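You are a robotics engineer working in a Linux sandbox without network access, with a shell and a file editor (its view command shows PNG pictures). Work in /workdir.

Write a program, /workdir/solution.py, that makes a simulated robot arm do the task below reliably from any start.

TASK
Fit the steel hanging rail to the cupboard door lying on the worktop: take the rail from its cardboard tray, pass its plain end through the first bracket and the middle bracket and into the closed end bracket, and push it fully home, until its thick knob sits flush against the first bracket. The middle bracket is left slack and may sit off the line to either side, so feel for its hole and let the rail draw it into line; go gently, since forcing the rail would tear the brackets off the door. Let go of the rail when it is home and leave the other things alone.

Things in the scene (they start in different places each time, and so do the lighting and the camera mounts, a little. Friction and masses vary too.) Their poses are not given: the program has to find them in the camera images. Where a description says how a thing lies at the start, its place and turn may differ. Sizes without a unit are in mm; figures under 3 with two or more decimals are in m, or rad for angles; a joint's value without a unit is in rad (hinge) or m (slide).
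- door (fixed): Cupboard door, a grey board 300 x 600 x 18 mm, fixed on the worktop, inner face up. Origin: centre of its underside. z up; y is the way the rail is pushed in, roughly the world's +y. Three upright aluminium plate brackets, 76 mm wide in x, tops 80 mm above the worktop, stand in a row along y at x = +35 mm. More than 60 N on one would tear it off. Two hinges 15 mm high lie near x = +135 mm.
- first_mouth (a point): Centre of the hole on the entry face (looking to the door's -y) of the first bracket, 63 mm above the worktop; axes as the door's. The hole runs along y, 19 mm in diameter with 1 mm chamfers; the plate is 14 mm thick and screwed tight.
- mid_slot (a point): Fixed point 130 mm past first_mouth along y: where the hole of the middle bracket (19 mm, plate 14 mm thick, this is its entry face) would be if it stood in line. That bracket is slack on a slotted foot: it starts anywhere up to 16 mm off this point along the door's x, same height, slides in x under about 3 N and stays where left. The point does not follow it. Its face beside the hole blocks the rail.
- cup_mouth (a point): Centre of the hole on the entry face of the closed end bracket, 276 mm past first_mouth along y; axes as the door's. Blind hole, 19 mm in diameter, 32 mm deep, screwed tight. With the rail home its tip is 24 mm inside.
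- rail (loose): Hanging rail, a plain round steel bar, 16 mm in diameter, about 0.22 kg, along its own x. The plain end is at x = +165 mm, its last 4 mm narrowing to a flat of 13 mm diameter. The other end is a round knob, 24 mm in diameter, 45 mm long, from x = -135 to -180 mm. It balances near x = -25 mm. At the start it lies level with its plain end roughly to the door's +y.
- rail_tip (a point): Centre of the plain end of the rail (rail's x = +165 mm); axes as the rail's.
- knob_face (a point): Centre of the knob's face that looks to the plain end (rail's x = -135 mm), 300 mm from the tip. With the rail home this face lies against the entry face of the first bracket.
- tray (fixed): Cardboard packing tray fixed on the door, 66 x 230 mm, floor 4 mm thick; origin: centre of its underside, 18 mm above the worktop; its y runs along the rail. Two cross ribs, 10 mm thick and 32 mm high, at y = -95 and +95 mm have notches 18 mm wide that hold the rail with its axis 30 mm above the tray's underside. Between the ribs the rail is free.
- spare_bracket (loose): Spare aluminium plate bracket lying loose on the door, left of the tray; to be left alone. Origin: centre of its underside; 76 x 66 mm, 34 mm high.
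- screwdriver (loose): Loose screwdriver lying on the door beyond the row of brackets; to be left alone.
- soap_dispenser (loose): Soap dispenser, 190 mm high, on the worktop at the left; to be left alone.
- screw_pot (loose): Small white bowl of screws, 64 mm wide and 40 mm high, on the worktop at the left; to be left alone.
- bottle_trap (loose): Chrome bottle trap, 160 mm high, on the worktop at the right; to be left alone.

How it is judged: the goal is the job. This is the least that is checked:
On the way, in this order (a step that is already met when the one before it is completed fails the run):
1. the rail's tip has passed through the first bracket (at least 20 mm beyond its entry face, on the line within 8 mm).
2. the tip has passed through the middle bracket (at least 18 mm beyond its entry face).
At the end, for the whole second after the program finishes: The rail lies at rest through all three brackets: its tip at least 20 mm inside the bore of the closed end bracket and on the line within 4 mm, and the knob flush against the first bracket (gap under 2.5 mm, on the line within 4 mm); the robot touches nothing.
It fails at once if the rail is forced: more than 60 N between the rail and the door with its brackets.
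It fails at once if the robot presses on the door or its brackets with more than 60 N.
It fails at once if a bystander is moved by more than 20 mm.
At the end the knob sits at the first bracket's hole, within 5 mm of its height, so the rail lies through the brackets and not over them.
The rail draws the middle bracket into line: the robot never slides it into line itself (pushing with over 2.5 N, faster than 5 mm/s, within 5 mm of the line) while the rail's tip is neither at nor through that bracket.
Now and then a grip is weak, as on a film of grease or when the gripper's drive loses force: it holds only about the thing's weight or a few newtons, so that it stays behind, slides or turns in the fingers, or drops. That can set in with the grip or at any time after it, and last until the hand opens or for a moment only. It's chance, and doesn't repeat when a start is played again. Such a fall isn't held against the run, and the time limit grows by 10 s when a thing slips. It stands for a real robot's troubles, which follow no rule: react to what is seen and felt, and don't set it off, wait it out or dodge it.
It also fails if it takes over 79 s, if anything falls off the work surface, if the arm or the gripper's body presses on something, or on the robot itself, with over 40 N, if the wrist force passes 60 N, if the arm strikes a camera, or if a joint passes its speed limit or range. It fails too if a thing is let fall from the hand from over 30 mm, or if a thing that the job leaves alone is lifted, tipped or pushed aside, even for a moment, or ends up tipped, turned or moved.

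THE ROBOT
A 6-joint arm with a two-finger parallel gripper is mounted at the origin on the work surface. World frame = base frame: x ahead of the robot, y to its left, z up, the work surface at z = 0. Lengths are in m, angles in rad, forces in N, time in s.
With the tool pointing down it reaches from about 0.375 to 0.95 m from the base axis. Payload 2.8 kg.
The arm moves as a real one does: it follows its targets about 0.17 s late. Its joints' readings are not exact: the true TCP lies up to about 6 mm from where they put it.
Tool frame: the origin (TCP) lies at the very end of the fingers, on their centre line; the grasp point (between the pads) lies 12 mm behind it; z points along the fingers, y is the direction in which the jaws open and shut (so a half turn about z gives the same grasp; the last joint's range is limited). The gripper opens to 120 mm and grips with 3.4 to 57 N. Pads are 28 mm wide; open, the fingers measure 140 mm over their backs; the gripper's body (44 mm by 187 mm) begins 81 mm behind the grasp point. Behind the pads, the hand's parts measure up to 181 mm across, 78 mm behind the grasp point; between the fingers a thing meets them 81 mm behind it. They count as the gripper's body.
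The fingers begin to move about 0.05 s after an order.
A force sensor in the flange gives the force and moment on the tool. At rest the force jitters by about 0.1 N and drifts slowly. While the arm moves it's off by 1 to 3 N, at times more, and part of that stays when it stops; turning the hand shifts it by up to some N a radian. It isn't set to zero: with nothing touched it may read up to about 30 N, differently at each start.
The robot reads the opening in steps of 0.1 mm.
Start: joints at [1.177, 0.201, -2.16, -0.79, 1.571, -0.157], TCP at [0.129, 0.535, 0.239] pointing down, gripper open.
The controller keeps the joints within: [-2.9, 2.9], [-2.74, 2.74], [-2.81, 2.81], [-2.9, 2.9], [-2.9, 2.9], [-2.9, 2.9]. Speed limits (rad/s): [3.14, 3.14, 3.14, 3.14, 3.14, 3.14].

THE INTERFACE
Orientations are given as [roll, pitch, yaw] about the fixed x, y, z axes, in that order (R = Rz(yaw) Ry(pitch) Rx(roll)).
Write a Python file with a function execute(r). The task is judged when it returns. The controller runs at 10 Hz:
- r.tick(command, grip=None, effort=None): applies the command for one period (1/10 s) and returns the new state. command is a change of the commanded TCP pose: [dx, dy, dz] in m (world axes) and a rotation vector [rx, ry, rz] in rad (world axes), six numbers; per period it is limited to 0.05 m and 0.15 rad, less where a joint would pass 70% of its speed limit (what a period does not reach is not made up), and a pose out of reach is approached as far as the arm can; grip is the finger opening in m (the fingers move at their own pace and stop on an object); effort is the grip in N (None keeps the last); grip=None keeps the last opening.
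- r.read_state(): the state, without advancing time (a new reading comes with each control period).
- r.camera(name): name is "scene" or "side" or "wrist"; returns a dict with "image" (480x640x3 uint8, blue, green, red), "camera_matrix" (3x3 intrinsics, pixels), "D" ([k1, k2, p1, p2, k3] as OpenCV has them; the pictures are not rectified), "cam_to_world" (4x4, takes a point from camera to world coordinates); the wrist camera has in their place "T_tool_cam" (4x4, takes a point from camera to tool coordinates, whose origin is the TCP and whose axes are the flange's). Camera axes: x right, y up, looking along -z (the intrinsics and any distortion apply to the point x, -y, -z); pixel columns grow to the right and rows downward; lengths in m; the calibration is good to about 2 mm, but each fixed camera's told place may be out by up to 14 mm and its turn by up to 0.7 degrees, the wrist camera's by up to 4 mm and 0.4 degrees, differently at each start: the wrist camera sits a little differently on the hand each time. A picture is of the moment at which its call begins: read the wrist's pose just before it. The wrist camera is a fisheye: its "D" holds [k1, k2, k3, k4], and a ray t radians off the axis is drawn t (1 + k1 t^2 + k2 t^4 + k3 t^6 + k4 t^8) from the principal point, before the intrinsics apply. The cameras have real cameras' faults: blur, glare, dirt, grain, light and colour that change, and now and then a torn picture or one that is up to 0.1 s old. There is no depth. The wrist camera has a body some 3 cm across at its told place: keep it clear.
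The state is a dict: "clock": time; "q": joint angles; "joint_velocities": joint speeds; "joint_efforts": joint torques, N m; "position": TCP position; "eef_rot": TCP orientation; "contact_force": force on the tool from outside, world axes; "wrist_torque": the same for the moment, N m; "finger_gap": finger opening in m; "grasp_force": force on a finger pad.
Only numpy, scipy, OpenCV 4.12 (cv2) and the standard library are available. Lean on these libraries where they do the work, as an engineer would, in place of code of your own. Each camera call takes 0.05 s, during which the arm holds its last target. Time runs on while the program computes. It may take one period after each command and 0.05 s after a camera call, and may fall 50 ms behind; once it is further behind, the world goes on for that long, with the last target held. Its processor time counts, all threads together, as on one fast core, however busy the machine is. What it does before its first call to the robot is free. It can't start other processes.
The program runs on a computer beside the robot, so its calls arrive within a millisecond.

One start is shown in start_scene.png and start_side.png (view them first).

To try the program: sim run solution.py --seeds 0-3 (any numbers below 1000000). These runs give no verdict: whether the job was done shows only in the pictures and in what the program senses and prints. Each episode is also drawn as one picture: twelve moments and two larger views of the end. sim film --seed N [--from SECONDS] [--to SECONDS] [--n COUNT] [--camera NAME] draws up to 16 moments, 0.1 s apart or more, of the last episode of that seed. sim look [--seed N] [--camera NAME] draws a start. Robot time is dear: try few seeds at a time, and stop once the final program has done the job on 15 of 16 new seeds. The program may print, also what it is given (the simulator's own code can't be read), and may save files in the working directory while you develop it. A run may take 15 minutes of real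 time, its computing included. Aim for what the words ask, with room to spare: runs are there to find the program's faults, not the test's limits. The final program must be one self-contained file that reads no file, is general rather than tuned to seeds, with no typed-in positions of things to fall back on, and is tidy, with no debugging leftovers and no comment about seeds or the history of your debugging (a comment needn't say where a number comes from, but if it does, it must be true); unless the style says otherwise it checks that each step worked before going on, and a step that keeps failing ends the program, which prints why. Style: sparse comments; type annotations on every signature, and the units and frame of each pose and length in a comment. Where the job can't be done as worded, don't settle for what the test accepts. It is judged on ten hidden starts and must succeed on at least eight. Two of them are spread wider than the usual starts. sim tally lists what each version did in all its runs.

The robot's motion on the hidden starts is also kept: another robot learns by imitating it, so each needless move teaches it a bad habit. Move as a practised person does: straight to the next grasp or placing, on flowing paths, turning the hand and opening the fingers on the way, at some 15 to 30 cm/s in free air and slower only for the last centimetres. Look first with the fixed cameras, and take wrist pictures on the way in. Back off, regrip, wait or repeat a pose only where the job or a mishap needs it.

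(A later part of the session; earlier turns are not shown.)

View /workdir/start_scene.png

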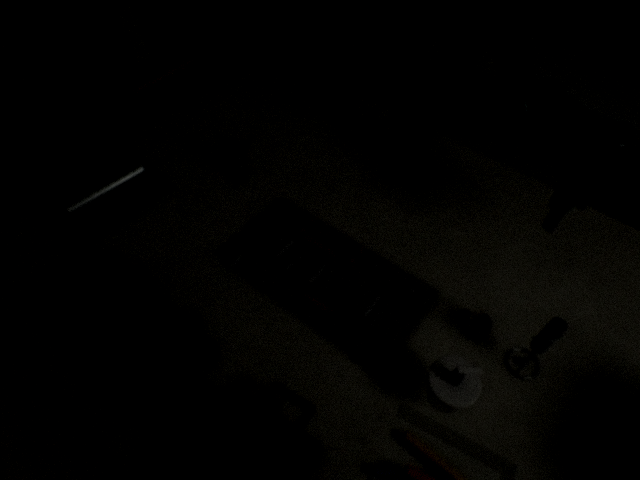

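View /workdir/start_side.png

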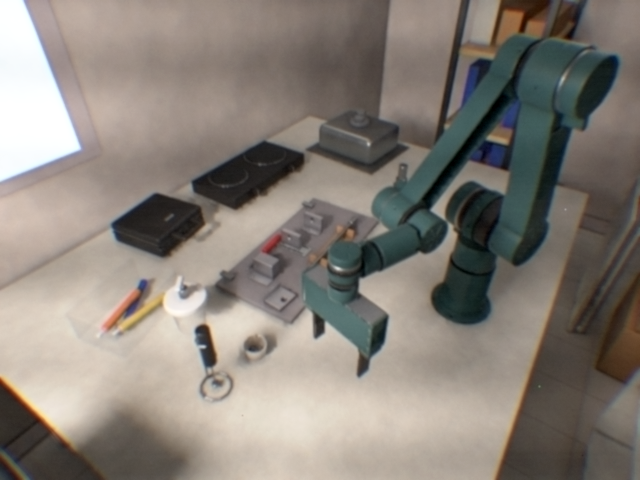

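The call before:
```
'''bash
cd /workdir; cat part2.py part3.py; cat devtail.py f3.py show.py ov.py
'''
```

```text


# ---------------------------------------------------------------- arm

PERIOD = 0.1  # s
ACCELERATION = 0.5  # m/s^2
MOST_CHANGE = 0.008  # of the step from one tick to the next, m
START = pose((0.129, 0.535, 0.239), (0, 0, 1.334))  # the hand's commanded pose at the start, world frame
TURN_LENGTH = 0.25  # m of path that one radian of turn counts for

Course = Callable[[float], Array]  # progress from 0 to 1 -> pose


def difference(start: Array, end: Array) -> Array:
    """Shift (m) and rotation vector (rad) from one pose to another, in their parent frame."""
    return np.r_[end[:3, 3] - start[:3, 3], cv2.Rodrigues(end[:3, :3] @ start[:3, :3].T)[0].ravel()]


def spline(controls: list[Array], progress: float) -> Array:
    """A pose on the smooth curve from the first control pose to the last, cutting the corners between."""
    degree = min(2, len(controls) - 1)
    knots = np.r_[[0] * degree, np.linspace(0, 1, len(controls) - degree + 1), [1] * degree]
    offsets = [difference(controls[-1], control) for control in controls]
    offset = BSpline.construct_fast(knots, np.array(offsets), degree)(progress)
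    out = pose(turn=offset[3:]) @ controls[-1]
    out[:3, 3] = controls[-1][:3, 3] + offset[:3]
    return out


def schedule(course: Course, limit: Callable[[float], float], first: float, last: float) -> Array:
    """Progress at each tick along a course; limit, first and last are speeds, m/s."""
    progress = (1 - np.cos(np.linspace(0, np.pi, 121))) / 2
    poses = [course(u) for u in progress]
    steps = np.array([difference(a, b) for a, b in zip(poses, poses[1:])]) * np.repeat([1, TURN_LENGTH], 3)
    lengths = np.linalg.norm(steps, axis=1) + 1e-7
    bends = np.linalg.norm(np.diff(steps / lengths[:, None], axis=0), axis=1) / lengths[1:] + 1e-6
    speeds = np.r_[first, np.minimum([limit(u) for u in progress[1:-1]], np.sqrt(ACCELERATION / bends)), last]
    for i in range(len(lengths)):
        speeds[i + 1] = min(speeds[i + 1], np.sqrt(speeds[i] ** 2 + 2 * ACCELERATION * lengths[i]))
    for i in reversed(range(len(lengths))):
        speeds[i] = min(speeds[i], np.sqrt(speeds[i + 1] ** 2 + 1.6 * ACCELERATION * lengths[i]))
    times = np.r_[0, np.cumsum(2 * lengths / (speeds[1:] + speeds[:-1] + 1e-6))]
    return np.interp(np.linspace(0, times[-1], max(1, round(times[-1] / PERIOD)) + 1), times, progress)


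class Arm:
    def __init__(self, robot: Any) -> None:
        self.robot = robot
        self.state = robot.read_state()
        at_start = np.linalg.norm(difference(START, self.hand)) < 0.025
        self.target = START.copy() if at_start else self.hand  # pose, world frame
        self.step = np.zeros(6)  # of the target in the last tick; world frame, m and rad
        self.velocity = np.zeros(3)  # as measured; world frame, m/s
        self.loads = [np.r_[self.state["contact_force"], self.state["wrist_torque"]]]
        self.zero = self.loads[0]
        self.mount = np.zeros(3)  # wrist camera off its told place; hand frame, m

    @property
    def hand(self) -> Array:
        """Measured pose, world frame."""
        return pose(self.state["position"], Rotation.from_euler("xyz", self.state["eef_rot"]).as_rotvec()) @ FLIP

    @property
    def gap(self) -> float:
        return self.state["finger_gap"]

    @property
    def load(self) -> Array:
        """Force (N) and moment (N m) on the hand since the last tare; world frame."""
        return self.loads[-1] - self.zero

    def tare(self) -> None:
        self.zero = np.median(self.loads[-5:], axis=0)

    def tick(self, step: Array, grip: float | None = None, effort: float | None = None) -> None:
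        """Move the target by a step; world frame, m and rad."""
        before = self.state
        self.state = self.robot.tick(step, grip, effort)
        self.target[:3, :3] = pose(turn=step[3:])[:3, :3] @ self.target[:3, :3]
        self.target[:3, 3] += step[:3]
        self.step = step
        self.velocity = (self.state["position"] - before["position"]) / (self.state["clock"] - before["clock"])
        self.loads.append(np.r_[self.state["contact_force"], self.state["wrist_torque"]])

    def wait(self, grip: float | None = None, effort: float | None = None) -> None:
        self.tick(np.zeros(6), grip, effort)

    def ease_into(self, step: Array, grip: float | None = None) -> None:
        change = step - self.step
        self.tick(self.step + change * min(1, MOST_CHANGE / (np.linalg.norm(change[:3]) + 1e-9)), grip)

    def sweep(self, course: Course, speed: float | Callable[[float], float], last: float = 0.0,
              grip: float | None = None) -> Iterator[float]:
        """Follow a course of hand poses (world frame) that may shift meanwhile; yields progress after each tick.

        The speed limit and the last speed are in m/s."""
        limit = speed if callable(speed) else lambda _: speed
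        plan = schedule(course, limit, np.linalg.norm(self.step[:3]) / PERIOD, last)
        for count, (start, end) in enumerate(zip(plan, plan[1:])):
            here = course(start)
            catch_up = 0.4 if last else max(0.4, 1 / (len(plan) - 1 - count))
            self.ease_into(difference(here, course(end)) + catch_up * difference(self.target, here), grip)
            yield float(end)
        while not last and np.linalg.norm((rest := difference(self.target, course(1)))[:3]) > 0.001:
            self.ease_into(0.6 * rest, grip)

    def brake(self) -> None:
        while np.linalg.norm(self.step[:3]) > MOST_CHANGE:
            self.ease_into(np.zeros(6))
        self.step = np.zeros(6)

    def give_way(self, grip: float | None = None) -> None:
        """Stop pressing: take the target back to where the hand is."""
        self.tick(np.r_[self.hand[:3, 3] - self.target[:3, 3], 0, 0, 0], grip)
        self.step = np.zeros(6)

    def work_fingers(self, gap: float, effort: float | None = None) -> None:
        """Drive the fingers to a gap (m) until they are nearly there or stop."""
        for count in range(20):
            before = self.gap
            self.wait(gap, effort)
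            if abs(self.gap - gap) < 0.006 or (count and abs(self.gap - before) < 0.0005):
                break

    def fixed_shot(self, name: str) -> Shot:
        picture = self.robot.camera(name)
        return Shot(picture["image"].astype(np.float32), picture["camera_matrix"], picture["D"],
                    picture["cam_to_world"])

    def wrist_shot(self) -> Shot:
        self.state = self.robot.read_state()
        picture, hand = self.robot.camera("wrist"), self.hand
        return Shot(picture["image"].astype(np.float32), picture["camera_matrix"], picture["D"],
                    hand @ pose(self.mount) @ FLIP @ picture["T_tool_cam"], hand, self.gap, self.velocity)


# ---------------------------------------------------------------- the job

OPEN = 0.044  # finger gap, m
GRIP, WEAK_GRIP, LIGHT_GRIP = 35.0, 22.0, 10.0  # N
PAD_HEIGHT = 0.015  # of the rail's axis up the fingers; hand frame, m
KNOB_GRASP = -0.161  # rail's x, m
PAD_STIFFNESS = 50.0  # against the rail's yaw in the fingers, N m/rad
FAST, CARRY, SLIDE, NEAR, FEEL, SEAT = 0.30, 0.25, 0.11, 0.055, 0.03, 0.02  # m/s
SAG = 0.0008  # how far the moving hand runs below its target, m
# Sideways force beyond the band (door frame, N) moves the hand away by YIELD m/N each tick.
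FORCE_BAND, YIELD = np.array([4.5, np.inf, 2.5]), 0.00012
BLOCKED, OVERLOAD = 8.0, 20.0  # N
CLEAR_Z, SURVEY_Z = 0.105, 0.125  # heights of rail and hand that clear the brackets; door frame, m
# Tip depths (m): where threading starts, where the fingers at the balance point near the first bracket.
START_DEPTH, HANDOVER_DEPTH = -0.026, 0.165
RETREAT = 0.009  # from a face that blocks the tip, m
REST_PITCH = -0.02  # of a rail hanging knob down in two holes, rad
# Tip offsets tried in turn at each hole's face; door's x and z, m.
FIRST_PROBES = 0.004 * np.array([(0, 0), (0, 1), (0, -1), (0, 2), (0, -2), (1, 0), (-1, 0), (0, 3), (0, -3)])
MID_PROBES = 0.0035 * np.array([(0, 0), (0, 1), (0, -1), (1, 0), (-1, 0), (0, 2), (0, -2), (2, 0), (-2, 0)])
CUP_PROBES = 0.003 * np.array([(0, 0), (1, 0), (0, 1), (0, -1), (-1, 0), (2, 0)])  # x towards the line


def hanging(depth: float, slide: float) -> Array:
    """Pose (door frame) of a rail let go in the first two holes; depth and slide in m."""
    return pose((0, 0, -0.0013)) @ threaded(depth, slide, REST_PITCH * (1 - ease(depth, 0.19, 0.20)))


def ease(value: float, start: float, end: float) -> float:
    t = np.clip((value - start) / (end - start), 0, 1)
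    return float(t * t * (3 - 2 * t))


def raised(frame: Array, height: float) -> Array:
    """A pose moved to a height (m) in its parent frame."""
    return pose((0, 0, height - frame[2, 3])) @ frame


def levelled(rail: Array) -> Array:
    return rail_pose(place_of(rail) * (1, 1, 1, 0, 1))


class Job:
    def __init__(self, robot: Any) -> None:
        self.arm = arm = Arm(robot)
        fixed = [arm.fixed_shot(name) for name in ("scene", "side")]
        arm.mount = mount_error(arm.wrist_shot())
        rough, score = spot_door(fixed)
        if score < 0.2:
            raise Failure("the fixed cameras do not show the door")
        self.door = Door(rough)
        self.tray = InTray(rail_pose(max((spot_tray(shot, rough) for shot in fixed), key=lambda s: s[1])[0]))
        self.resting: Resting | None = self.tray  # the rail while it is not held
        self.held: Array | None = None  # rail pose while it is held, hand frame
        self.taken_from = np.eye(4)  # where it lay before; pose, door frame
        self.held_gap = 0.0  # m
        self.held_spread = np.eye(2)  # covariance of its y (m) and yaw (rad)
        self.doubts = 0  # pictures in a row that show the rail shifted in the hand
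        self.give = np.zeros(3)  # how far the hand has yielded to side forces; door frame, m
        self.ticks = 0
        print('rough', rough[:2, 3], score, place_of(self.tray.base), arm.mount)

    # ------------------------------------------------------------ sensing

    @property
    def hand(self) -> Array:
        """Target pose of the hand, door frame."""
        return inverse(self.door.pose) @ self.arm.target

    @property
    def felt(self) -> Array:
        """Pose (door frame) of the held rail by the joint readings."""
        return inverse(self.door.pose) @ self.arm.hand @ self.held

    @property
    def by_knob(self) -> bool:
        return self.held[0, 3] > 0.1

    @property
    def near_rest(self) -> bool:
        """Whether the held rail is still right over the place it was taken from."""
        return np.linalg.norm((self.hand @ self.held - self.taken_from)[:3, 3]) < 0.035

    def look(self) -> Shot | None:
        """Take a wrist picture and update all estimates; the picture in the door frame, if it was usable."""
        self.ticks = 0
        taken = self.arm.wrist_shot()
        shot = self.door.update(taken)
        if shot and self.resting:
            self.resting.update(shot, self.door)
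        DBG(self, taken, shot)
        if shot and self.held is not None:
            self.doubts = self.doubts + 1 if shift_seen(shot, shot.hand @ self.held, self.door.boxes) else 0
            if self.doubts >= 2:
                raise Slip("it has shifted in the fingers")
            if not self.doubts and not passes(self.felt @ along(0.01), 0, 0):
                self.held, self.held_spread = centred(shot, self.held, self.held_spread, self.door.boxes)
        return shot

    def watch(self, every: int = 3) -> None:
        """After a tick: check the grip, and look every so many ticks."""
        if self.held is not None and abs(self.arm.gap - self.held_gap) > 0.003:
            raise Slip("the fingers have lost it")
        if self.held is not None and self.arm.state["grasp_force"] < WEAK_GRIP and (self.by_knob or self.near_rest):
            raise Slip("the grip has gone weak")
        self.ticks += 1
        if self.ticks >= every or self.doubts:
            self.look()

    def floor_under(self, hand: Array) -> float:
        """Height of the highest known surface under the open fingers of a hand pose; door frame, m."""
        spots = apply(hand, grid(span(0.018, 0.006), span(0.036, 0.006), [0]))
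        return float(surface(spots, self.door, self.tray.base).max())

    # ------------------------------------------------------------ moving the empty hand

    def glide(self, controls: Callable[[], list[Array]], speed: float, grip: float | None = None,
              last: float = 0.0) -> Iterator[float]:
        """Sweep from here along control poses of the hand (door frame) that may shift meanwhile."""
        start = self.arm.target.copy()
        return self.arm.sweep(lambda u: spline([start] + [self.door.pose @ c for c in controls()], u), speed, last, grip)

    def grasp_pose(self, station: float) -> Array:
        """Hand pose (door frame) to grip the resting rail at its x (m), with the fingers clear of what is below."""
        on_axis = self.resting.rail @ along(station)
        room = on_axis[2, 3] - self.floor_under(on_axis) - 0.002
        return on_axis @ pose((0, 0, -np.clip(room, 0.004, PAD_HEIGHT)))

    def fly_to_tray(self) -> bool:
        """Arc over to the tray, fixing door and rail on the way in; whether the fingers are now round the rail."""
        start = self.hand

        def controls() -> list[Array]:
            grasp = self.tray.rail @ pose((BALANCE, 0, -PAD_HEIGHT))
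            halfway = self.door.pose @ raised(spline([start, grasp], 0.45), 0.24)
            halfway[:2, 3] *= max(1, 0.42 / np.linalg.norm(halfway[:2, 3]))  # clear of the base axis
            return [inverse(self.door.pose) @ halfway, raised(grasp, 0.22), grasp]

        for progress in self.glide(controls, FAST, OPEN):
            if progress > 0.35:
                self.watch(2 if self.tray.looks >= 2 else 1)
            if self.hand[2, 3] < 0.13 and self.tray.looks < 2:
                self.arm.brake()
                self.search_tray()
                return False
        return True

    def search_tray(self) -> None:
        for back in (0.0, 0.05, 0.10, -0.05):  # along the rail, m
            over = raised(self.tray.base @ along(BALANCE - back), 0.19)
            for _ in self.glide(lambda: [over], CARRY):
                self.watch(2)
            for _ in range(3):
                self.arm.wait()
                self.look()
                if self.tray.looks >= 3:
                    return
        raise Failure("the wrist camera does not find the door and the rail in its tray")

    def descend(self, station: float) -> bool:
        """Bring the open fingers down round the resting rail at its x (m), feeling the way; whether they got there."""
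        MARK('descend')
        arm, grasp = self.arm, self.grasp_pose(station)
        near = grasp @ pose((0, 0, 0.028))
        if self.hand[2, 3] > near[2, 3] + 0.01:
            over = raised(grasp @ pose((0, 0, 0.05)), self.hand[2, 3])
            for _ in self.glide(lambda: [over, near], 0.18, OPEN, SEAT):
< truncated lines 304-397 >
...b else 1):
            arm.wait()
            if self.pressing():
                return depth_of(self.felt)
        return None

    def pressing(self) -> bool:
        force = self.arm.load[:3]
        return -force @ self.door.pose[:3, 1] > BLOCKED or np.linalg.norm(force) > OVERLOAD

    def back_off(self, depth: float) -> None:
        """Draw the rail back from where it was blocked at a depth (m), and look again."""
        print('blocked', depth, self.arm.load)
        MARK('blocked')
        self.arm.give_way()
        self.carry([self.hand @ self.held @ along(depth - RETREAT - depth_of(self.hand @ self.held))], SLIDE)
        self.door.votes *= 0.3
        self.arm.wait()
        self.look()

    def thread(self) -> None:
        """Pass the tip through the first hole, swing it to the middle bracket's hole and through that."""
        MARK('thread')
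        gripped, miss, slide = self.held, np.zeros(2), 0.0  # miss: aim off the middle hole; door's x and z, m
        probes = iter(FIRST_PROBES), iter(MID_PROBES)
        reach = TIP + gripped[0, 3]  # from the fingers to the tip, m

        def course(depth: float) -> Array:
            nonlocal slide
            if depth_of(self.felt) < MID_DEPTH - 0.005:
                slide = self.door.slide - np.clip(self.door.slide, -0.001, 0.001)
            swing = ease(depth, 0.016, 0.105)
            return threaded(depth, swing * (slide + miss[0]), -swing * miss[1] / MID_DEPTH)

        while (depth := self.feed(course, min(HANDOVER_DEPTH, reach - 0.025), False)) is not None:
            at_middle = depth > MID_DEPTH / 2
            self.back_off(depth)
            probe = next(probes[at_middle], None)
            if probe is None:
                raise Slip(f"the tip does not find the {'middle' if at_middle else 'first'} hole")
            if at_middle:
                miss = probe
            else:
                self.held = pose(turn=(0, probe[1] / reach, probe[0] / reach)) @ gripped
            self.carry([course(depth - RETREAT)], FEEL)
        depth = depth_of(self.felt)
        self.let_go()
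        self.resting = Resting(hanging(depth, slide), 0.04)

    def push_home(self) -> bool:
        """By the knob, draw the middle bracket into line and seat the rail; whether it was felt to seat."""
        MARK('push')
        rail = self.hand @ self.held
        start, pitch, slide = depth_of(rail), place_of(rail)[3], self.door.slide
        miss = np.zeros(2)  # aim off the end hole; door's x and z, m
        probes = iter(CUP_PROBES * (-1 if slide > 0 else 1, 1))

        def course(depth: float) -> Array:
            room = np.clip(CUP_DEPTH - 0.015 - start, 0.005, 0.07)  # to swing into line, m
            askew, tilted = (1 - ease(depth, start, start + share * room) for share in (1, 0.3))
            return threaded(depth, askew * slide + miss[0] * MID_DEPTH / CUP_DEPTH,
                            tilted * pitch - miss[1] / CUP_DEPTH)

        while (depth := self.feed(course, HOME_DEPTH + 0.007, True)) is not None and depth < HOME_DEPTH - 0.006:
            self.back_off(depth)
            miss = next(probes, None)
            if miss is None:
                raise Slip("the tip does not find the end hole")
            self.carry([course(depth - RETREAT)], FEEL)
        print('seat', depth, self.arm.load)
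        self.arm.give_way(OPEN)
        self.let_go()
        self.resting = Resting(hanging(HOME_DEPTH, 0), 0.06)
        return depth is not None

    # ------------------------------------------------------------ mishaps

    def set_down(self, goal: Array | None) -> None:
        """Lower a slipping rail until it is borne: to a hand pose (door frame), or else straight down."""
        arm, hand = self.arm, self.hand
        if goal is None:
            goal = raised(hand, min(hand[2, 3], self.floor_under(hand) + 0.004))
        arm.wait(0, LIGHT_GRIP)
        for _ in self.glide(lambda: [goal], 0.04):
            if arm.load[2] > 5 or np.linalg.norm(arm.load[:3]) > BLOCKED or arm.gap < SHAFT_RADIUS:
                arm.give_way()
                break

    def survey(self, guess: Array) -> Loose:
        """Find the rail near a guessed pose (door frame) by looking down on it from two sides."""
        MARK('survey')
        self.resting = None
        over = raised(levelled(guess) @ along(-0.07), SURVEY_Z)
        left, right = over @ pose((0, 0.04, 0)), over @ pose((0, -0.09, 0))
        shots = []
        for way in ([raised(self.hand, SURVEY_Z), left], [right]):
            for progress in self.glide(lambda: way, CARRY, OPEN):
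                if len(shots) == 1 and progress > 0.75 and (shot := self.look()):
                    shots.append(shot)
            for _ in range(4):
                self.arm.wait()
                if shot := self.look():
                    shots.append(shot)
                    break
        if len(shots) < 3:
            raise Failure("the wrist camera has lost the door")
        return Loose(shots, guess, self.door, self.tray.base)

    def still_in_tray(self) -> Resting | None:
        """Look from above whether the rail lies in both notches."""
        self.resting = None
        over = raised(self.tray.base @ along(-0.06), 0.11)
        for _ in self.glide(lambda: [raised(self.hand, 0.11), over], CARRY, OPEN):
            pass
        self.arm.wait()
        if not (shot := self.look()):
            return None
        seen = Resting(self.tray.base, 0.12)
        seen.update(shot, self.door)
        pixels = shot.project(apply(seen.rail, grid(np.linspace(-0.1, 0.15, 50), span(0.004, 0.001), [0.007])))
        likeness = shot.gleams(shot.eye[2] - TRAY_AXIS).sample(pixels.reshape(50, -1, 2)).max(1)
        print('tray check', likeness.reshape(5, -1).mean(1), SHIFTS[seen.best])
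        return seen if likeness.reshape(5, -1).mean(1).min() > 0.6 and abs(SHIFTS[seen.best]) < 0.03 else None

    def recover(self, slip: Slip) -> None:
        """Let go of a rail that has slipped, and find out where it lies."""
        print(f"Taking the rail again: {slip}")
        MARK('recover')
        arm, guess, by_knob, near_rest = self.arm, self.felt, self.by_knob, self.near_rest
        holding = abs(arm.gap - self.held_gap) < 0.003
        unmoved = holding and np.linalg.norm((self.hand @ self.held - self.taken_from)[:3, 3]) < 0.012
        arm.brake()
        if holding and not by_knob:
            self.set_down(self.taken_from @ inverse(self.held) if near_rest else None)
        if holding or by_knob:
            self.let_go()
        self.held, self.doubts = None, 0
        if by_knob:
            self.door.votes *= 0
            self.look()
            self.resting = Resting(hanging(depth_of(guess) - 0.02, self.door.slide), 0.08)
        elif unmoved:
            self.resting = Resting(self.taken_from, 0.015)
        else:
            near_tray = np.linalg.norm((guess - self.tray.base)[:2, 3]) < 0.06
            self.resting = (near_tray and self.still_in_tray()) or self.survey(guess)

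    # ------------------------------------------------------------ the steps in order

    def free_station(self) -> float:
        """The resting rail's x (m) nearest its balance point where the fingers get well round it."""
        def cost(station: float) -> float:
            on_axis = self.resting.rail @ along(station)
            return abs(station - BALANCE) + 20 * max(0, 0.009 - on_axis[2, 3] + self.floor_under(on_axis))

        return min(BALANCE + np.arange(-0.05, 0.016, 0.005), key=cost)

    def start_rail(self) -> None:
        """With the fingers round the shaft: grip it and pass it through the first two brackets."""
        self.grip(2 * SHAFT_RADIUS)
        rail = self.taken_from
        if passes(rail, 0, 0):
            depth = min(depth_of(rail), MID_DEPTH - 0.02)
            self.carry([rail @ along(depth - depth_of(rail)), threaded(depth)], NEAR)
        else:
            self.bring_to_mouth(np.abs(difference(self.tray.base, rail)).max() < 0.03)
        self.thread()

    def finish_rail(self) -> bool:
        """Take the knob of a rail that hangs in two brackets and push it home; whether it is home."""
        def grasp() -> Array:
            return levelled(self.resting.rail @ along(KNOB_GRASP)) @ pose((0, 0, -PAD_HEIGHT))

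        top = self.hand[2, 3]
        for _ in self.glide(lambda: [raised(grasp(), top), grasp()] if top > PLATE_TOP else [grasp()], CARRY, OPEN):
            self.watch()
        if not self.resting.looks:
            self.look()
        if not self.resting.confirmed:
            self.resting = self.survey(self.resting.rail)
            return False
        self.grip(2 * KNOB_RADIUS)
        seated = self.push_home()
        self.look()
        print('home?', depth_of(self.resting.rail))
        return seated and depth_of(self.resting.rail) > HOME_DEPTH - 0.002

    def run(self) -> None:
        in_place = self.fly_to_tray()
        for _ in range(10):
            rail = self.resting.rail
            print('rail', type(self.resting).__name__, place_of(rail), depth_of(rail), self.resting.gleam[self.resting.best] / max(1, self.resting.looks), getattr(self.resting, 'dbg', ''))
            try:
                if passes(rail, 0, 0) and passes(rail, MID_DEPTH, self.door.slide):
                    if self.finish_rail():
                        clear = raised(self.hand, 0.11)
                        for _ in self.glide(lambda: [clear], CARRY):
                            pass
                        return
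                elif in_place or self.descend(self.free_station()):
                    in_place = False
                    self.start_rail()
                else:
                    self.resting = self.survey(rail)
            except Slip as slip:
                self.recover(slip)
        raise Failure("the rail is not home after repeated tries")


def execute(r: Any) -> None:
    try:
        Job(r).run()
    except Failure as failure:
        print(f"Stopped: {failure}")


import pickle as _pk, time as _tm, traceback as _tb
np.set_printoptions(precision=4, suppress=True, linewidth=170)
LOG = {'ticks': [], 'pics': [], 'looks': [], 'marks': []}
def MARK(m): LOG['marks'].append((len(LOG['ticks']), m))
def DBG(job, shot, local):
    d = job.door; R = job.resting
    LOG['looks'].append(dict(pic=len(LOG['pics'])-1, tick=len(LOG['ticks']), ok=local is not None, pose=d.pose.copy(), local=None if local is None else (local.camera, local.hand), slide=d.slide, q=getattr(d,'quality',(0,0,0)),
        held=None if job.held is None else job.held.copy(), tray=job.tray.rail, rest=None if R is None else (R.rail, R.looks, R.gleam[R.best]/max(1,R.looks)), camera=shot.camera, hand=shot.hand, gap=shot.gap, v=shot.velocity))
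class _Proxy:
    def __init__(s, r): s.r = r; s.over = s.hide = False
    def read_state(s): return dict(s.r.read_state(), finger_gap=s.gap) if s.hide else s.r.read_state()
    def tick(s, c, grip=None, effort=None):
        f = FAULTS.get(KEY()); hide = False
        if grip is not None: s.grip = grip
        if f:
            m = [k for k, n in LOG['marks'] if n == f[0]]
            i = len(LOG['ticks']) - m[0] - f[1] if m else -1
            if 0 <= i < f[3] and s.grip == 0 and not s.over: grip = f[2]; hide = True
            elif i >= 0 and not s.over: grip = s.grip; s.over = True
        st = s.r.tick(c, grip, effort)
        if hide: st = dict(st, finger_gap=s.gap, grasp_force=35.0)
        s.hide = hide; s.gap = st['finger_gap']
        LOG['ticks'].append((np.array(c), grip, st)); return st
    def camera(s, n):
        st = s.r.read_state(); c = s.r.camera(n); LOG['pics'].append(dict(c, name=n, s=st)); return c
FAULTS = {}; PREFIX = 'run'
def KEY(): return f"{abs(LOG['pics'][0]['cam_to_world'][0,3])*1e4:.0f}"
_execute = execute
def execute(r):
    try: _execute(_Proxy(r))
    except Exception: print(_tb.format_exc())
    finally: _dump(r)
def _dump(r):
    k = f"{abs(LOG['pics'][0]['cam_to_world'][0,3])*1e4:.0f}"
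    print('log', k, 'clock', LOG['ticks'][-1][2]['clock'])
    for c in LOG['pics'][3:]: c['image'] = cv2.imencode('.jpg', c['image'], [cv2.IMWRITE_JPEG_QUALITY,98,cv2.IMWRITE_JPEG_SAMPLING_FACTOR,cv2.IMWRITE_JPEG_SAMPLING_FACTOR_444])[1]
    _pk.dump(LOG, open(f'data/{PREFIX}_{k}.pkl', 'wb'))
FAULTS.update({'10526':('carry',7,.021,3),'10589':('carry',19,.021,3),'10712':('carry',0,.0175,7),'10628':('carry',12,.021,3)})
import sys,pickle,numpy as np
from dev import *
def hand_of(s): return pose(s['position'],Rotation.from_euler('xyz',s['eef_rot']).as_rotvec())@FLIP
L=pickle.load(open(f'data/run_{sys.argv[1]}.pkl','rb'));a=float(sys.argv[2]) if len(sys.argv)>2 else 0;b=float(sys.argv[3]) if len(sys.argv)>3 else 99
np.set_printoptions(precision=1,suppress=True,linewidth=200,floatmode='fixed')
T=START.copy();lk=L['looks'][0];f0=L['ticks'][0][2]['contact_force'];m0=L['ticks'][0][2]['wrist_torque']
for i,(c,g,s) in enumerate(L['ticks']):
    T[:3,:3]=pose(turn=c[3:])[:3,:3]@T[:3,:3];T[:3,3]+=c[:3]
    on=a<=s['clock']<=b
    for l in L['looks']:
        if l['tick']==i:
            lk=l
            if on:print('      look',l['ok'],np.array(l['q'])*100,apply(l['pose'],[LINE_X,MOUTH_Y,LINE_Z])*1e3,Rotation.from_matrix(l['pose'][:3,:3]).as_euler('xyz')*1e3,'slide',l['slide']*1e3,'rest',l['rest'] and (place_of(l['rest'][0])*1e3,l['rest'][1],round(float(l['rest'][2]),2)))
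    if not on: continue
    for k,m in L['marks']:
        if k==i:print('==',m)
    TT=inverse(lk['pose'])@T;H=inverse(lk['pose'])@hand_of(s);R=lk['pose'][:3,:3];hd=lk['held'] if lk['held'] is not None else np.eye(4)
    print(f"{s['clock']:.2f}",'tip',(apply(H@hd,[TIP,0,0])-[LINE_X,MOUTH_Y,LINE_Z])*1e3,'hand',(H[:3,3]-[LINE_X,MOUTH_Y,LINE_Z])*1e3,'tgt',(TT[:3,3]-[LINE_X,MOUTH_Y,LINE_Z])*1e3,'pitch',np.array([place_of(H)[3],place_of(TT)[3]])*1e3,'F',(s['contact_force']-f0)@R,'M',(s['wrist_torque']-m0)@R*100,f"gap {s['finger_gap']*1e3:.1f} {s['grasp_force']:.1f}")
import sys,pickle,numpy as np
from dev import *
def shot_of(L,l):
    c=L['pics'][l['pic']];return Shot((c['image'] if c['image'].ndim==3 else cv2.imdecode(c['image'],1)).astype(np.float32),c['camera_matrix'],c['D'],l['camera'],l['hand'],l['gap'],l['v'])
if __name__=='__main__':
  L=pickle.load(open(f'data/run_{sys.argv[1]}.pkl','rb'));ts=[float(x) for x in sys.argv[2:]];ims=[];k=3
  for t in ts:
    l=min(L['looks'],key=lambda l:abs(L['pics'][l['pic']]['s']['clock']-t));sh=shot_of(L,l)
    im=cv2.resize(sh.image[20:320,270:400].astype(np.uint8),None,fx=k,fy=k,interpolation=cv2.INTER_CUBIC)
    if l['held'] is not None:
      for u in sh.project(rail_edges(sh.hand@l['held'],sh.eye)).mean(1):cv2.circle(im,tuple(((u-[270,20]+.5)*k*8-4).astype(int)),6,(0,0,255),-1,cv2.LINE_AA,3)
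    cv2.putText(im,f"{L['pics'][l['pic']]['s']['clock']:.2f}",(5,20),0,.7,(0,255,255),2);ims.append(im)
  n=6;ims+=[ims[0]*0]*(-len(ims)%n)
  cv2.imwrite('pics/a.png',np.vstack([np.hstack(ims[i:i+n]) for i in range(0,len(ims),n)]))
```

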